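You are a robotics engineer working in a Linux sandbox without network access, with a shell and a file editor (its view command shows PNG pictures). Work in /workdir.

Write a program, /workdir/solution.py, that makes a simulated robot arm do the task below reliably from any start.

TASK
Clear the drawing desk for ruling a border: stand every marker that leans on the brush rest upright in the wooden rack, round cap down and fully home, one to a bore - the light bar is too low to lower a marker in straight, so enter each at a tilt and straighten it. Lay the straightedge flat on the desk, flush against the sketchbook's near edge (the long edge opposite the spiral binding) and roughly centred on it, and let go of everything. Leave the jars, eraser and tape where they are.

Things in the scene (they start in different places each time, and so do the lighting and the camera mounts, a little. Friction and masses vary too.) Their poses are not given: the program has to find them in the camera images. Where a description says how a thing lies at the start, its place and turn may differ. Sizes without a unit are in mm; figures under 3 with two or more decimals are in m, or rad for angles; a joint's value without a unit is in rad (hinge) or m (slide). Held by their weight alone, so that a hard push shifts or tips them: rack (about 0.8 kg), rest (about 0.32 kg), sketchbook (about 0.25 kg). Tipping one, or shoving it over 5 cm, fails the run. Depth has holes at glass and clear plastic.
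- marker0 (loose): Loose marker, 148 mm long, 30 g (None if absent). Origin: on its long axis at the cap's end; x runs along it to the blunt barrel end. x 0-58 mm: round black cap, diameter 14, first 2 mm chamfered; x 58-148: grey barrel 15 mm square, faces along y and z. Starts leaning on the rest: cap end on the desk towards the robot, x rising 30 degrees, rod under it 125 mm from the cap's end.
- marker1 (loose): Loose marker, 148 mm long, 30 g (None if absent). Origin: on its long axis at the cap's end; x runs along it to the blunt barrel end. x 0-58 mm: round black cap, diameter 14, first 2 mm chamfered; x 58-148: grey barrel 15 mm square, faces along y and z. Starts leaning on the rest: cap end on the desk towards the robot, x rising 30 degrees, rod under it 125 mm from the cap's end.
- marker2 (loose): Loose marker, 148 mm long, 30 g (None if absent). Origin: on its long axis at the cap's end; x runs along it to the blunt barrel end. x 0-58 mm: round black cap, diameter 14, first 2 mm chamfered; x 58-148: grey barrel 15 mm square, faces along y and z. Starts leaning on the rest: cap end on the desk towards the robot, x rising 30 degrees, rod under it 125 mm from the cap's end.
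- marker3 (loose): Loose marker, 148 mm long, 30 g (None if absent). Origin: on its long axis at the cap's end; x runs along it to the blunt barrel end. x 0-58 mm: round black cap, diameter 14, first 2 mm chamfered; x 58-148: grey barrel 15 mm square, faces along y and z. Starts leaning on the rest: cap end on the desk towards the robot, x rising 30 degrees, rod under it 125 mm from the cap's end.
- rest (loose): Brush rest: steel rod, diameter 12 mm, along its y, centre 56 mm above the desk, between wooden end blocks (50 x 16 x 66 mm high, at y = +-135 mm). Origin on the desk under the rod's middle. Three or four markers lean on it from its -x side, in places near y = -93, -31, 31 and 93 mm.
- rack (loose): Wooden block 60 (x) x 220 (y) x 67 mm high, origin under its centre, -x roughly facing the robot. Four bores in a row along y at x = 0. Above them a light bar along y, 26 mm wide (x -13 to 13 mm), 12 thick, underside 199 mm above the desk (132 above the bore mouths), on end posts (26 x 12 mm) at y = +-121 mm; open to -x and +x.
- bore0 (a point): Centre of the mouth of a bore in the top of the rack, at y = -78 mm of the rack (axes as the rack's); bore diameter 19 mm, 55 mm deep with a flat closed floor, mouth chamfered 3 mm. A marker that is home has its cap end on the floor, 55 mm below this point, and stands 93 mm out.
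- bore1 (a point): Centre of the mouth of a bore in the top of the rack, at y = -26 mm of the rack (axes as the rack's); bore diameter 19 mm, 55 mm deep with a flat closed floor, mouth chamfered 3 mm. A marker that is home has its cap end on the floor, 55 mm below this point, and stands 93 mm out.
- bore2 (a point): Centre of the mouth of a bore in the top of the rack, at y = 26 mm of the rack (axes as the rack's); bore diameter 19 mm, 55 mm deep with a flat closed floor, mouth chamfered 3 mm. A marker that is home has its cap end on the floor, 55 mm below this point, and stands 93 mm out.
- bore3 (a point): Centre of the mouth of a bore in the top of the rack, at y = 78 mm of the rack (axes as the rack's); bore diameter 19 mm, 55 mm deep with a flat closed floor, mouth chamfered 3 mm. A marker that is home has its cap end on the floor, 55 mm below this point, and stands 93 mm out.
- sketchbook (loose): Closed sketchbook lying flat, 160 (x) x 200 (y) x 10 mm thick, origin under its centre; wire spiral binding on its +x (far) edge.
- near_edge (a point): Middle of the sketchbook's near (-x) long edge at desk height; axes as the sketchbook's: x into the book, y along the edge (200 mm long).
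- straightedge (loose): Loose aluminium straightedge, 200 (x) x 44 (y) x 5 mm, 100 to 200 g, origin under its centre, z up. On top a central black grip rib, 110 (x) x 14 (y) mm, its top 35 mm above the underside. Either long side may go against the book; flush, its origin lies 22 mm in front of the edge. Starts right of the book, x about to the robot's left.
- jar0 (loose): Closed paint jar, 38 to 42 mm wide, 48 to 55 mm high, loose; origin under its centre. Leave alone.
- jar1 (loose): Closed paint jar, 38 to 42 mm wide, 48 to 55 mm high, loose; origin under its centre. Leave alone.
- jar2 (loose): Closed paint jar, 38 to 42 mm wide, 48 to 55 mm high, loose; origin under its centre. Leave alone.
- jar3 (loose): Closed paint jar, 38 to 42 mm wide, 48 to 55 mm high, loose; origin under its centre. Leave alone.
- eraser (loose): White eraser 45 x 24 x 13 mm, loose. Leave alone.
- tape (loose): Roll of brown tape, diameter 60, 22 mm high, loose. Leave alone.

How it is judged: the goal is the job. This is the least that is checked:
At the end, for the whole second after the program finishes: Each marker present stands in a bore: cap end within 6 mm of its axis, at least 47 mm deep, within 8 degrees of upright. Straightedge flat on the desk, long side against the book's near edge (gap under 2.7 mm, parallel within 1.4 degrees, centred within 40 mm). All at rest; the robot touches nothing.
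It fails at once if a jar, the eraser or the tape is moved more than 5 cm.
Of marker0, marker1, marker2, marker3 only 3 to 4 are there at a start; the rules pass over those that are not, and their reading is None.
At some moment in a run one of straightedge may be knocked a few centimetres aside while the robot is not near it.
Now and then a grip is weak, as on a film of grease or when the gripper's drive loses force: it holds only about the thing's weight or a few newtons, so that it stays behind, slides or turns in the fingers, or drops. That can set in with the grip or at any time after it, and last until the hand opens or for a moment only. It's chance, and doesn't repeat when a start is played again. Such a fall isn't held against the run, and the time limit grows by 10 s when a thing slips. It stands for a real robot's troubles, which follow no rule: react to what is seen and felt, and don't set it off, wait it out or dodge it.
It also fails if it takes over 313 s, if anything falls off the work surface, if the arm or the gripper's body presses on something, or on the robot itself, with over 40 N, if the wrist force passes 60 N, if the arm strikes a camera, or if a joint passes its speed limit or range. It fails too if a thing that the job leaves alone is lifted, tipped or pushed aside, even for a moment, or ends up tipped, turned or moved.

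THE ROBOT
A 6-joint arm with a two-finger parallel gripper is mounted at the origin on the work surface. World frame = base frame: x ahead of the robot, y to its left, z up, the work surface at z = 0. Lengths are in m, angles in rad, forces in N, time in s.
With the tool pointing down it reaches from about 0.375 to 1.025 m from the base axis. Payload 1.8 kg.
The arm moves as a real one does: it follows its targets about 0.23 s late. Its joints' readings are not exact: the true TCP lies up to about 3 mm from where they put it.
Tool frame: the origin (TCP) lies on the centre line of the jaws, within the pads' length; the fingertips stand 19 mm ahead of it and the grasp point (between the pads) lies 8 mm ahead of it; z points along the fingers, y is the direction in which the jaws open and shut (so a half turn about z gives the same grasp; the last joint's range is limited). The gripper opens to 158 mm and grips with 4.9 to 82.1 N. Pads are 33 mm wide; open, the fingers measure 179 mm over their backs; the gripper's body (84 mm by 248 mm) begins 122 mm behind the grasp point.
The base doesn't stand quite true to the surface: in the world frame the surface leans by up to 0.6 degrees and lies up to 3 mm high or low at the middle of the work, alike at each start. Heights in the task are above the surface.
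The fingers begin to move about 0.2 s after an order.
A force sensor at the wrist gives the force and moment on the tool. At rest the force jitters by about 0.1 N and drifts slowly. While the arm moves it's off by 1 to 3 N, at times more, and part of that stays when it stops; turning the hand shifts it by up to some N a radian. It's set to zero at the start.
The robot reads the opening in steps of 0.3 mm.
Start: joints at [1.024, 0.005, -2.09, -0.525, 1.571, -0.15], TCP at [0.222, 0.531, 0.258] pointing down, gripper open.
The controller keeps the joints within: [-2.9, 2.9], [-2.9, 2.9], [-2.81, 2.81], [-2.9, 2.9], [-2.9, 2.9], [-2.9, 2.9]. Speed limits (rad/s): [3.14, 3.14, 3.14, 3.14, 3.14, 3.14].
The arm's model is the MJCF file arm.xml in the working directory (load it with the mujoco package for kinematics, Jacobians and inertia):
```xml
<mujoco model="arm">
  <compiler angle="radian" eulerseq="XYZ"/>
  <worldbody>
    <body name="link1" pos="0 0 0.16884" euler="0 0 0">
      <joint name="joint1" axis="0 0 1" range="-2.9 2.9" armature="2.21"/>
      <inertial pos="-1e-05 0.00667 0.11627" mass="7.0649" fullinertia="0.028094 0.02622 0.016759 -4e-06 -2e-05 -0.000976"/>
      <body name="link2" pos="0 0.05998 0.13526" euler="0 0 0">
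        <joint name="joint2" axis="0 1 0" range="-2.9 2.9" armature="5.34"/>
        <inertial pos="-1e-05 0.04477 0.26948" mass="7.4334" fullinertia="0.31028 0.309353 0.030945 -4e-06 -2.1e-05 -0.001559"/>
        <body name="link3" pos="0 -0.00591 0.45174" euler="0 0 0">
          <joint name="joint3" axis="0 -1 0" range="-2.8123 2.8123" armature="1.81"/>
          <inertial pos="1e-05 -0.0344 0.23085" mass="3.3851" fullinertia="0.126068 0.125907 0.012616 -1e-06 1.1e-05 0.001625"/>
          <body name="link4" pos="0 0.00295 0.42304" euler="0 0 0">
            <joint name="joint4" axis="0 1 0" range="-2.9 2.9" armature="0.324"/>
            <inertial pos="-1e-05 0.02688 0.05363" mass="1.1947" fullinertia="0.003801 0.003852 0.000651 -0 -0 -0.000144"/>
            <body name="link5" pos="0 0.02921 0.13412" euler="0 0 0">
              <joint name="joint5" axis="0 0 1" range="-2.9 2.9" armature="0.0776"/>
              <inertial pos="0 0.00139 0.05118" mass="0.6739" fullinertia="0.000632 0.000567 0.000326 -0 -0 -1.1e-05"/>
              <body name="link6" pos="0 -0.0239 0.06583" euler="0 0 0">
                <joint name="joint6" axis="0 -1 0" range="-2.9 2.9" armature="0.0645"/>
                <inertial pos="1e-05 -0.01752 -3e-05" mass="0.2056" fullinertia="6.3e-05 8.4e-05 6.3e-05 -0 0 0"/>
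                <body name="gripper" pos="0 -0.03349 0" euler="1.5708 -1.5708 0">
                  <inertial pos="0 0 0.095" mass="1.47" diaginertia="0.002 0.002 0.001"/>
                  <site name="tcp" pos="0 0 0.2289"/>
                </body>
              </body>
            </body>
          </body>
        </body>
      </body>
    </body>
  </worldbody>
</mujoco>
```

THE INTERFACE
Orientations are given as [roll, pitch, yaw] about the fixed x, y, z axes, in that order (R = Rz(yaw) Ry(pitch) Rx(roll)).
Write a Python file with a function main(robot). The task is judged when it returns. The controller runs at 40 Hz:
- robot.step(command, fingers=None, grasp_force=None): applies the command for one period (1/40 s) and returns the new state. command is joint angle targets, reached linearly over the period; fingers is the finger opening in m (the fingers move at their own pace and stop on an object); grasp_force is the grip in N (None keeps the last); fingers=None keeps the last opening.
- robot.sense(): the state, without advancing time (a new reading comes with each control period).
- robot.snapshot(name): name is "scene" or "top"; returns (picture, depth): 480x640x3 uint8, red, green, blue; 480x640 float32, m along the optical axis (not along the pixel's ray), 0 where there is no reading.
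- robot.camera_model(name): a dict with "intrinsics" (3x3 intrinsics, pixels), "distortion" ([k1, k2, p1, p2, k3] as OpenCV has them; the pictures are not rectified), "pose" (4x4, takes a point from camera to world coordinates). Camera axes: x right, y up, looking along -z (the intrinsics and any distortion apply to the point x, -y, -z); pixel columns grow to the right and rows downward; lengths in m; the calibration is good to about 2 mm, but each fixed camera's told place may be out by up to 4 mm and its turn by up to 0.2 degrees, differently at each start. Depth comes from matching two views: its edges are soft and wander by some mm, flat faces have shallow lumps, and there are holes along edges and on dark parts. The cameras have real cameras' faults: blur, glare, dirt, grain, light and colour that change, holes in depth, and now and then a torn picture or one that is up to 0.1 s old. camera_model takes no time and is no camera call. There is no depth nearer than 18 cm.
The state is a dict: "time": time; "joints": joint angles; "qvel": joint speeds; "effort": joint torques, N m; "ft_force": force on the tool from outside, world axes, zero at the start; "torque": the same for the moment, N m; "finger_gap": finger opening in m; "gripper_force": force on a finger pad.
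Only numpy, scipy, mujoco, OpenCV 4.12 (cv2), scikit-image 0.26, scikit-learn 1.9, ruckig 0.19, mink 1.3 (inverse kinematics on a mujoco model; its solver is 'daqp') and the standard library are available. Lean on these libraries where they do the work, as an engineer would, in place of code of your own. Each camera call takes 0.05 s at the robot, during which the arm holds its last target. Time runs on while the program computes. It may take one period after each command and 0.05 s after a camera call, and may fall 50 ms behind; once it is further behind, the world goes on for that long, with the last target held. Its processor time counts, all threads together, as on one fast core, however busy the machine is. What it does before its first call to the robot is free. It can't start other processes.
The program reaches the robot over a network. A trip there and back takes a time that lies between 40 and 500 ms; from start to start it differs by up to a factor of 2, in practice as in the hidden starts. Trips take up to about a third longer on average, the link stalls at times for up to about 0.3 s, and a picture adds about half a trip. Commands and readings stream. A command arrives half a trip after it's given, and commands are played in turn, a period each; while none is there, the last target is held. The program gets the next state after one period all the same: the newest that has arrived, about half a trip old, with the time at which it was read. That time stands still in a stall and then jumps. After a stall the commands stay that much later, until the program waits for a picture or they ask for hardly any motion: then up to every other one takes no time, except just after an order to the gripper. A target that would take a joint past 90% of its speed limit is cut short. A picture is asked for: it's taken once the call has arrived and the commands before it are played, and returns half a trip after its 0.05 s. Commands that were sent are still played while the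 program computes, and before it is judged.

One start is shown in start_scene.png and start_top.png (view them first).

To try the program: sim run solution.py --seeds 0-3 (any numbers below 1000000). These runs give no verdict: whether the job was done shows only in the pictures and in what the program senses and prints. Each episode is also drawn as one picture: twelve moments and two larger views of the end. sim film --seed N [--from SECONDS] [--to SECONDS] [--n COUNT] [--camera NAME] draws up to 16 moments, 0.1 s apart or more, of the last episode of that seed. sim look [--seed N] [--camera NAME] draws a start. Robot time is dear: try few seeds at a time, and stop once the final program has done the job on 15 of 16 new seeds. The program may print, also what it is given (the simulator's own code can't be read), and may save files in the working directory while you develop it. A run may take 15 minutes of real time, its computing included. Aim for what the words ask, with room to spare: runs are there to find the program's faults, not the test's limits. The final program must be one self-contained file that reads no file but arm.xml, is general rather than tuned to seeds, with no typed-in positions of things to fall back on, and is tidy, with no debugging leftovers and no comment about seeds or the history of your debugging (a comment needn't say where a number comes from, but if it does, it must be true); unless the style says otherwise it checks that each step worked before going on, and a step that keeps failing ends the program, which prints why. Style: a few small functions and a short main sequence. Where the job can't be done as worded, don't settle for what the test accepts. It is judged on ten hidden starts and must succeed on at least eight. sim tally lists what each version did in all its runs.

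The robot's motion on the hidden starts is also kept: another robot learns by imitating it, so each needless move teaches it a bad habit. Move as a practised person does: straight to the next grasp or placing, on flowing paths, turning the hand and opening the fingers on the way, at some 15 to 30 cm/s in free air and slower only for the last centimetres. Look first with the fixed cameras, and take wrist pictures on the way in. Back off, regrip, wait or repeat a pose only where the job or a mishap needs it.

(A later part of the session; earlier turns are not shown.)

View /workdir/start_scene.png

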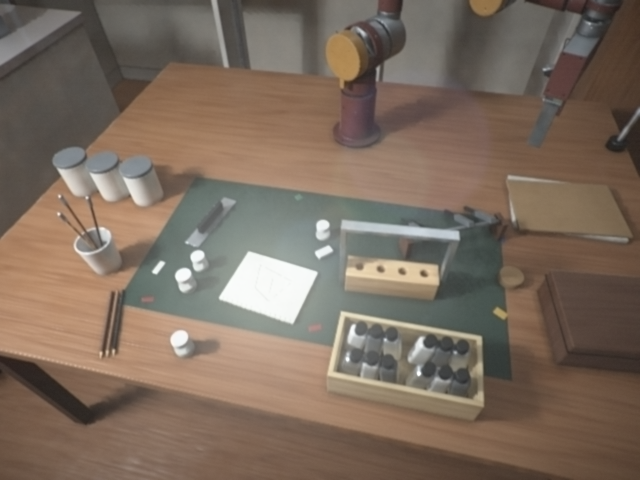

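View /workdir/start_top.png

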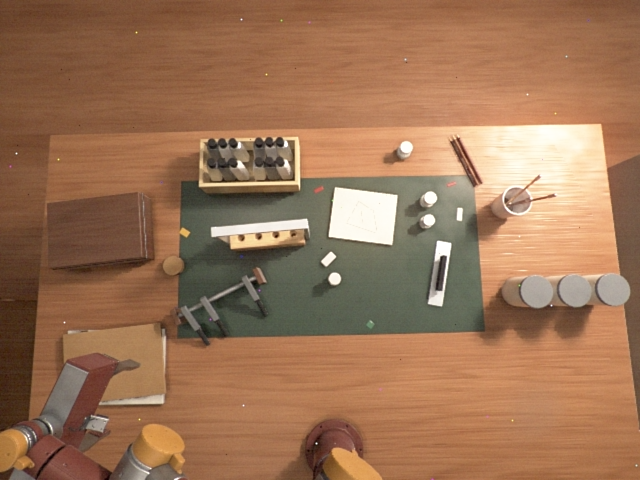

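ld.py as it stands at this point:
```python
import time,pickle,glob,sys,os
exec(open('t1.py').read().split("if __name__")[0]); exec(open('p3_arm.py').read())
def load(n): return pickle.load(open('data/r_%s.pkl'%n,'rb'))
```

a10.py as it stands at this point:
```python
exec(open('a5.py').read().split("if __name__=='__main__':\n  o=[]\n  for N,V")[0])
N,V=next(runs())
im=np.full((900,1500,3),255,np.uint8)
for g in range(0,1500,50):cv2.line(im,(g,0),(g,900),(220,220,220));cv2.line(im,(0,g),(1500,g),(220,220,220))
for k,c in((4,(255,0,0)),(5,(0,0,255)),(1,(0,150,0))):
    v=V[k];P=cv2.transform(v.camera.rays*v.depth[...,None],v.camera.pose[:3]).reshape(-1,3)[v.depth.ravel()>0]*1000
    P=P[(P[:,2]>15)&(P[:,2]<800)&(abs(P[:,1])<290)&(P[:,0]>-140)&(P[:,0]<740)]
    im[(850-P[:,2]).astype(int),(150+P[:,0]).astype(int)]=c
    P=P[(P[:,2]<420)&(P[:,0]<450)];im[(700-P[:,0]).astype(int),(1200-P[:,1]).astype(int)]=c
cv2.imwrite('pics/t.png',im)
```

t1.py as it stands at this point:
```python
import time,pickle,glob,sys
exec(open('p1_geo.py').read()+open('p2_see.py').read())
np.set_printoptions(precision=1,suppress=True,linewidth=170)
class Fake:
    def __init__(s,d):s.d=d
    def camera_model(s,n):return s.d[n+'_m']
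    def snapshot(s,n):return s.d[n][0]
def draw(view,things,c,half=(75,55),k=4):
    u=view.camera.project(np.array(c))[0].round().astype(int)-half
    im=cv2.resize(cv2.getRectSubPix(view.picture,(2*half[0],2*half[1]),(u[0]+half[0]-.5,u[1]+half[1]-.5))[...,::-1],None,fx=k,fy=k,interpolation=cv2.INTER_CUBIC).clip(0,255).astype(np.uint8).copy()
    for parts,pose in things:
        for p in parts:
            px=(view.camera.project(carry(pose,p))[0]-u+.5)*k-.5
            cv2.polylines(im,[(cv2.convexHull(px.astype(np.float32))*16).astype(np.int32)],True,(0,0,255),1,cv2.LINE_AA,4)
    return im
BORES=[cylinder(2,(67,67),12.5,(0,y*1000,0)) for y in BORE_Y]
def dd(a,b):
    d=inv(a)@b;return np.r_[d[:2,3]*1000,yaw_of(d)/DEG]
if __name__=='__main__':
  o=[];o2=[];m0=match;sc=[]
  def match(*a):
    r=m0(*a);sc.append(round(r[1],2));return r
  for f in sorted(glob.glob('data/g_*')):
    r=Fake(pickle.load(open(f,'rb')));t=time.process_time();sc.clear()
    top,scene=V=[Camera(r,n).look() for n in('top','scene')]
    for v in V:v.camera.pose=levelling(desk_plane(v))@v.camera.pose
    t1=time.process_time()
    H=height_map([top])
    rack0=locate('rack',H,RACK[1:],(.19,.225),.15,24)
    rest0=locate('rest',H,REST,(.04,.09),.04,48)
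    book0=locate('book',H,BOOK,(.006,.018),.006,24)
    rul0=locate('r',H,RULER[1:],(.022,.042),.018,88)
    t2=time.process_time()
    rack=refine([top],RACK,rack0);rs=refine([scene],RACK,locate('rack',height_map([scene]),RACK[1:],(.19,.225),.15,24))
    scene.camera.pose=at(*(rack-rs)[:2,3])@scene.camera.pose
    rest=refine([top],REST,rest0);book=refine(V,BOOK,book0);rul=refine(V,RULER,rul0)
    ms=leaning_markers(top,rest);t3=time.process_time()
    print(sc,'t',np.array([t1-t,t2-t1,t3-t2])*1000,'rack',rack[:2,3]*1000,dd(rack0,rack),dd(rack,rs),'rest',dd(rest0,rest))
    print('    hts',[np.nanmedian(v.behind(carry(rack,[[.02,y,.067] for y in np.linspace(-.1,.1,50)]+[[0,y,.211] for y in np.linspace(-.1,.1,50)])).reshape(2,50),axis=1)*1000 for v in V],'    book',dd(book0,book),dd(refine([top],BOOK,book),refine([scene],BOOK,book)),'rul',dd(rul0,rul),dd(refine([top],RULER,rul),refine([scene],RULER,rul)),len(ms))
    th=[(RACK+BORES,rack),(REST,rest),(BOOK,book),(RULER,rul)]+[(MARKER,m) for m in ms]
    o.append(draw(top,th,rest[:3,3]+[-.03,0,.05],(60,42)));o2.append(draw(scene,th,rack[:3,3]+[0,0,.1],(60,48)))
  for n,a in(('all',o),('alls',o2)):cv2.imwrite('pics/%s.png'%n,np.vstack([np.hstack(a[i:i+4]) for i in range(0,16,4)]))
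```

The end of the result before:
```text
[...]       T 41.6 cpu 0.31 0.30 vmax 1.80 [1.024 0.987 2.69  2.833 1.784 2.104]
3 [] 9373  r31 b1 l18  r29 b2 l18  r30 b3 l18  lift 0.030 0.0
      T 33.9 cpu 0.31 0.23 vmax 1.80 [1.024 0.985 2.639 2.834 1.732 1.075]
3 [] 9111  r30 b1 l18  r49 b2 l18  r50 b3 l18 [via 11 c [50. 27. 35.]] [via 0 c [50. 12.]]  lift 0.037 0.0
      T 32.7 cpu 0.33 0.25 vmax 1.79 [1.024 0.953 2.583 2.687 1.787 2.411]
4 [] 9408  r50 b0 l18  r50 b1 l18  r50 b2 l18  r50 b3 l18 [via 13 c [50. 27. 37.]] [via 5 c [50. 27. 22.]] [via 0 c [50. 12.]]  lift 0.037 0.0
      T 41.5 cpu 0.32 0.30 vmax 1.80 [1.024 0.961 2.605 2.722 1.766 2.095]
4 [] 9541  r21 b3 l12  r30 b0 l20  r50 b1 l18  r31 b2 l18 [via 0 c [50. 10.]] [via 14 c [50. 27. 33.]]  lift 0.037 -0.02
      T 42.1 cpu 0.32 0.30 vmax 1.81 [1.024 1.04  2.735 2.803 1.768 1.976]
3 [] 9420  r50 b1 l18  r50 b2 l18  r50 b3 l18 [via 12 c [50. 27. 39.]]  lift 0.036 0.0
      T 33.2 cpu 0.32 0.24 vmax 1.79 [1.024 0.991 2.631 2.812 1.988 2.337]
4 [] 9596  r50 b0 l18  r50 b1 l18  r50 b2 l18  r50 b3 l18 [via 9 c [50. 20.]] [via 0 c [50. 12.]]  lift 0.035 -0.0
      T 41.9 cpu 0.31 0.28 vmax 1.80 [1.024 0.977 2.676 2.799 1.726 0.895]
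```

```bash
cd /workdir; mkdir -p data/old; mv data/r_* data/old/; sim run dev.py --seeds 0-3 | grep -v drawn
```

```text
seed 0: ran (41.77 s, 0.72 s of it while the program computed)
  peaks (forces smoothed over 0.04 s; joint_speed as a share of its limit): {'wrist_N': 4.98, 'joint_speed': 0.51}
  printed:
    data/r_468853.pkl
     t0.0 slip [-2.36  0.25 -4.19  0.11] solid 0.71 [57 55 56 61 35 46 42]
     t0.0 slip [-0.85 -0.39 -1.97 -0.18] solid 0.63 [51 56 50 58 29 71 65]
     t0.0 slip [-0.53 -0.14 -1.42  0.01] solid 0.71 [34 54 57 62 32 37 21]
     t0.0 flush [ -97.32 -155.62    0.  ] 54.82
     t0.0 flush [-0.11  0.56  0.  ] -0.37
    done
seed 1: ran (62.02 s, 1.04 s of it while the program computed)
  peaks (forces smoothed over 0.04 s; joint_speed as a share of its limit): {'wrist_N': 31.02, 'joint_speed': 0.51}
  printed:
    data/r_454028.pkl
    the thing slipped out of the fingers
     t0.0 slip [ 0.43  0.21  1.48 -0.07] solid 0.68 [56 43 46 65 51 46 46]
     t0.0 slip [-0.77  0.79 -1.25 -0.25] solid 0.72 [58 38 46 67 52 74 48]
     t0.0 slip [-1.98  0.23 -0.91 -0.07] solid 0.71 [46 44 48 59 23 70 70]
     t0.0 slip [ 0.24 -0.68 -0.49 -0.1 ] solid 0.71 [53 48 45 73 65 71 63]
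     t0.0 flush [ -56.27 -223.73    0.  ] 54.88
     t0.0 flush [-0.6  -1.47  0.  ] -0.5
    done
seed 2: ran (57.99 s, 0.76 s of it while the program computed)
  peaks (forces smoothed over 0.04 s; joint_speed as a share of its limit): {'wrist_N': 7.16, 'joint_speed': 0.52}
  printed:
    data/r_463732.pkl
     t0.0 slip [-4.07  0.16 -0.66 -0.26] solid 0.71 [45 70 74 64 48 57 54]
     t0.0 slip [-0.12  0.81 -3.36 -0.31] solid 0.60 [66 64 64 65 54 40 65]
     t0.0 slip [ 0.53  0.28 -2.43 -0.2 ] solid 0.65 [75 66 66 53 56 67 53]
     t0.0 slip [-2.58  1.17 -1.04 -0.47] solid 0.71 [63 64 68 63 53 58 63]
     t0.0 flush [  36.13 -236.26    0.  ] 56.47
     t0.0 flush [ -0.05 -44.5    0.  ] 0.18
     t0.0 flush [ 0.38 -9.94  0.  ] 0.39
    done
seed 3: ran (50.9 s, 0.94 s of it while the program computed)
  peaks (forces smoothed over 0.04 s; joint_speed as a share of its limit): {'wrist_N': 27.45, 'joint_speed': 0.51}
  printed:
    data/r_477006.pkl
    the thing slipped out of the fingers
     t0.0 slip [-1.9  -1.21 -2.88 -0.2 ] solid 0.67 [64 73 66 70 55 47 63]
     t0.0 slip [-1.7  -0.25  1.07  0.4 ] solid 0.71 [72 71 60 69 57 36 62]
     t0.0 slip [-2.38 -0.49 -0.99  0.11] solid 0.62 [73 72 68 69 63 57 63]
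     t0.0 flush [ -90.81 -200.71    0.  ] 53.31
     t0.0 flush [ -1.25 -19.     0.  ] -0.18
    done
4 run
```

View /workdir/pics/film_31_1.png

```bash
cd /workdir; ls pics; cat > pl.py <<'E'
import sys,pickle,numpy as np,cv2,kin
ims=[]
for n in sys.argv[1:]:
    ms,L=pickle.load(open('data/r_%s.pkl'%n,'rb'));S=[e[4] for e in L if e[0]=='step']
    t=np.array([s['time'] for s in S]);F=np.array([s['ft_force'] for s in S]);P=np.array([kin.fk(s['joints'])[0] for s in S])
    W=1900;im=np.full((420,W,3),255,np.uint8);k=W/t[-1]
    for x in range(0,int(t[-1]),2):cv2.line(im,(int(x*k),0),(int(x*k),420),(230,230,230));cv2.putText(im,str(x),(int(x*k),415),0,.4,(0,0,0))
    for y in range(-5,15,5):cv2.line(im,(0,140-y*10),(W,140-y*10),(200,200,200))
    def pl(v,c):cv2.polylines(im,[np.c_[t*k,v].astype(np.int32)],False,c,1)
    for i,c in enumerate([(0,0,255),(0,160,0),(255,0,0)]):pl(140-F[:,i]*10,c)
    pl(400-P[:,2]*800,(0,0,0));pl(400-np.array([s['finger_gap'] for s in S])*1500,(0,140,255));pl(400-np.array([s['gripper_force'] for s in S])*4,(200,0,200))
    for e in L:
        if e[0]=='snap':cv2.circle(im,(int(e[3]['time']*k),10),3,(0,0,0),-1)
    cv2.putText(im,n,(0,30),0,.6,(0,0,0));ims.append(im)
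cv2.imwrite('pics/t.png',np.vstack(ims))
E
python pl.py 468853 454028 463732 477006
```

View /workdir/pics/t.png

```text
The path /workdir/pics/film_31_1.png does not exist. Please provide a valid path.
```

```text
all.png
alls.png
film_17_0.png
film_20_0.png
film_20_1.png
film_20_2.png
film_28_0.png
film_28_1.png
film_28_2.png
film_28_3.png
film_28_4.png
film_28_5.png
film_28_6.png
film_28_7.png
film_32_0.png
film_32_1.png
film_32_2.png
film_32_3.png
g.png
pr.png
t.png
v0.png
v1.png
v2.png
v3.png
```

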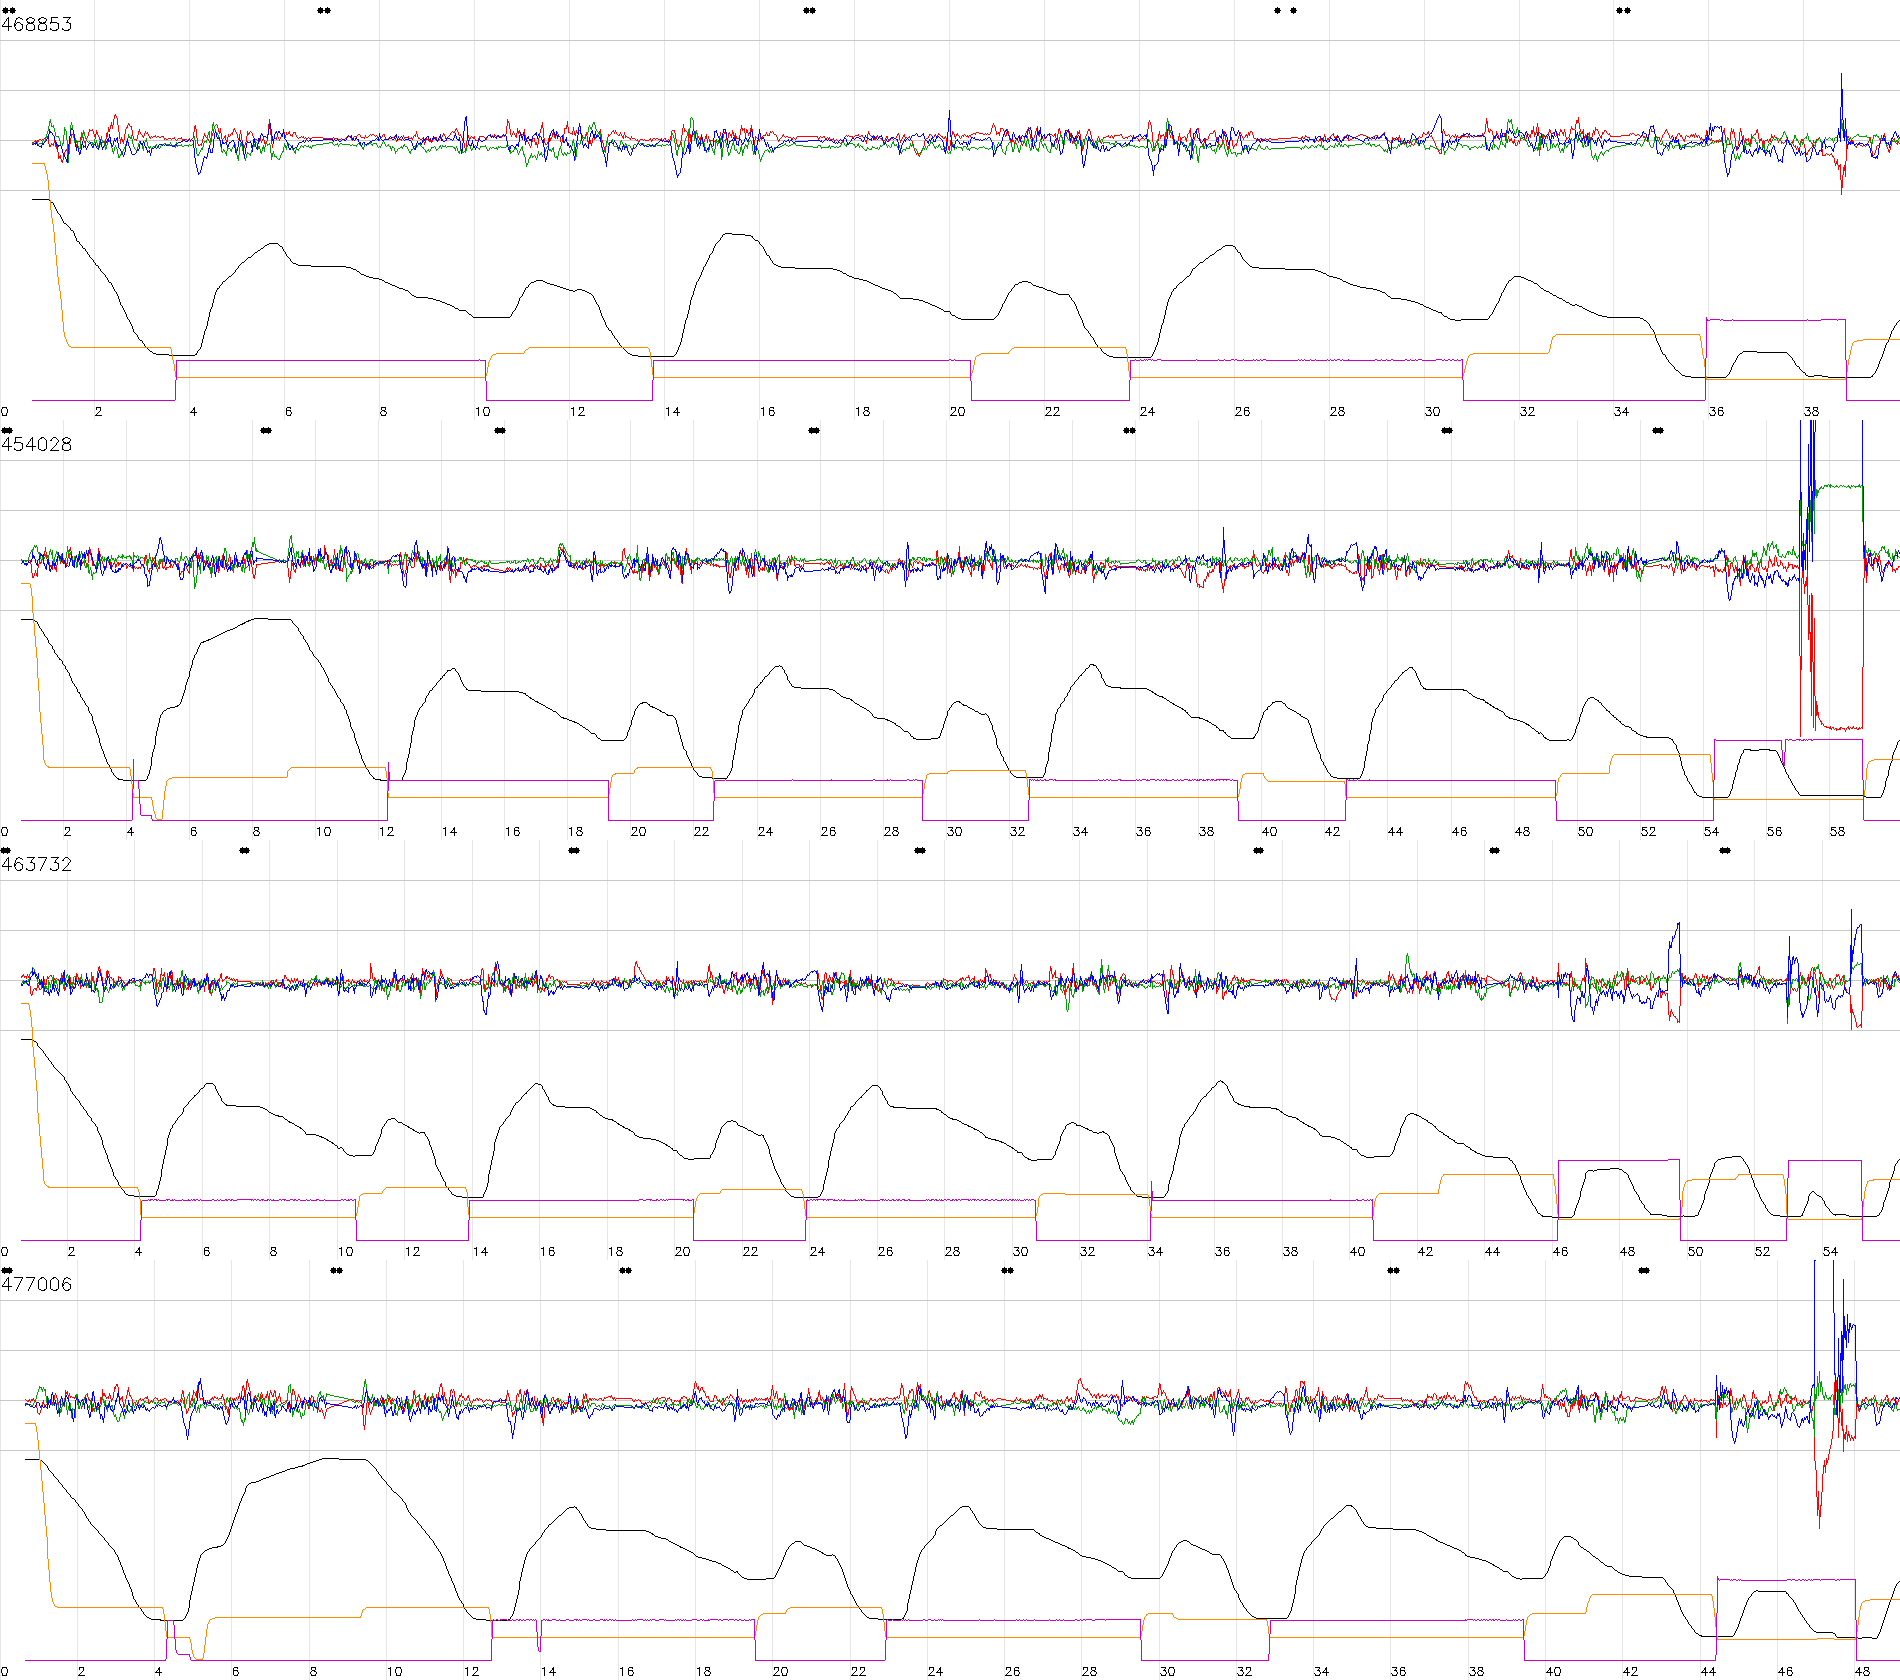

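```bash
cd /workdir; cat > ld2.py <<'E'
import time,pickle,glob,sys,os
exec(open('core.py').read()); NOTE=lambda **k:None
src=open('t1.py').read();exec(src[src.index('np.set_print'):src.index("if __name__")])
def run(n):
    ms,L=pickle.load(open('data/r_%s.pkl'%n,'rb'));cams=[e[1]['cams'] for e in L if e[0]=='note' and 'cams' in e[1]][0];C={}
    for k,T in zip(('top','scene'),cams):C[k]=Camera(Fake({k+'_m':ms[k]}),k);C[k].pose=T
    S=[View(C[e[1]],e[2][0].astype(np.float32),e[2][1]) for e in L if e[0]=='snap']
    return [S[i:i+2] for i in range(0,len(S),2)],[e[1] for e in L if e[0]=='note'],L
E
cat > a11.py <<'E'
exec(open('ld2.py').read())
o=[]
for n in (468853,454028,463732,477006):
    V,N,L=run(n);k=[x for x in N if 'place' in x][0];r0=find_ruler([V[0][0]]);i=-3 if n==463732 else -2
    print(dd(r0,k['ruler']),dd(r0,find_ruler(V[i-1],r0)))
    r2=find_ruler(V[i+1],k['place'])
    row=[draw(v,[(RULER,r)],r[:3,3],(45,45),4) for vs,r in((V[i],k['ruler']),(V[i+1],r2)) for v in vs]
    h=height_map(np.vstack([v.cloud(.07) for v in V[i]]));c=((r0[:2,3]-WINDOW[0])/CELL).astype(int)
    h=h[c[0]-45:c[0]+45,c[1]-45:c[1]+45][::-1,::-1];hc=cv2.applyColorMap(np.clip(np.nan_to_num(h)/.07*255,0,255).astype(np.uint8),cv2.COLORMAP_TURBO);hc[np.isnan(h)]=0
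    o.append(np.hstack(row+[cv2.resize(hc,(360,360),interpolation=0)]))
cv2.imwrite('pics/t.png',np.vstack(o))
E
python a11.py
```

View /workdir/pics/t.png

View /workdir/pics/film_32_1.png

```text
[ 0.3 -2.9  0.9] [ 0.8 -2.6  0.5]
[ -6.8 -31.4   1.6] [ -6.6 -32.2   0.1]
[34.1  1.6  0.5] [-0.   1.2  0.7]
[-29.3 -17.4   0.9] [ 0.9 -1.4  0.6]
```

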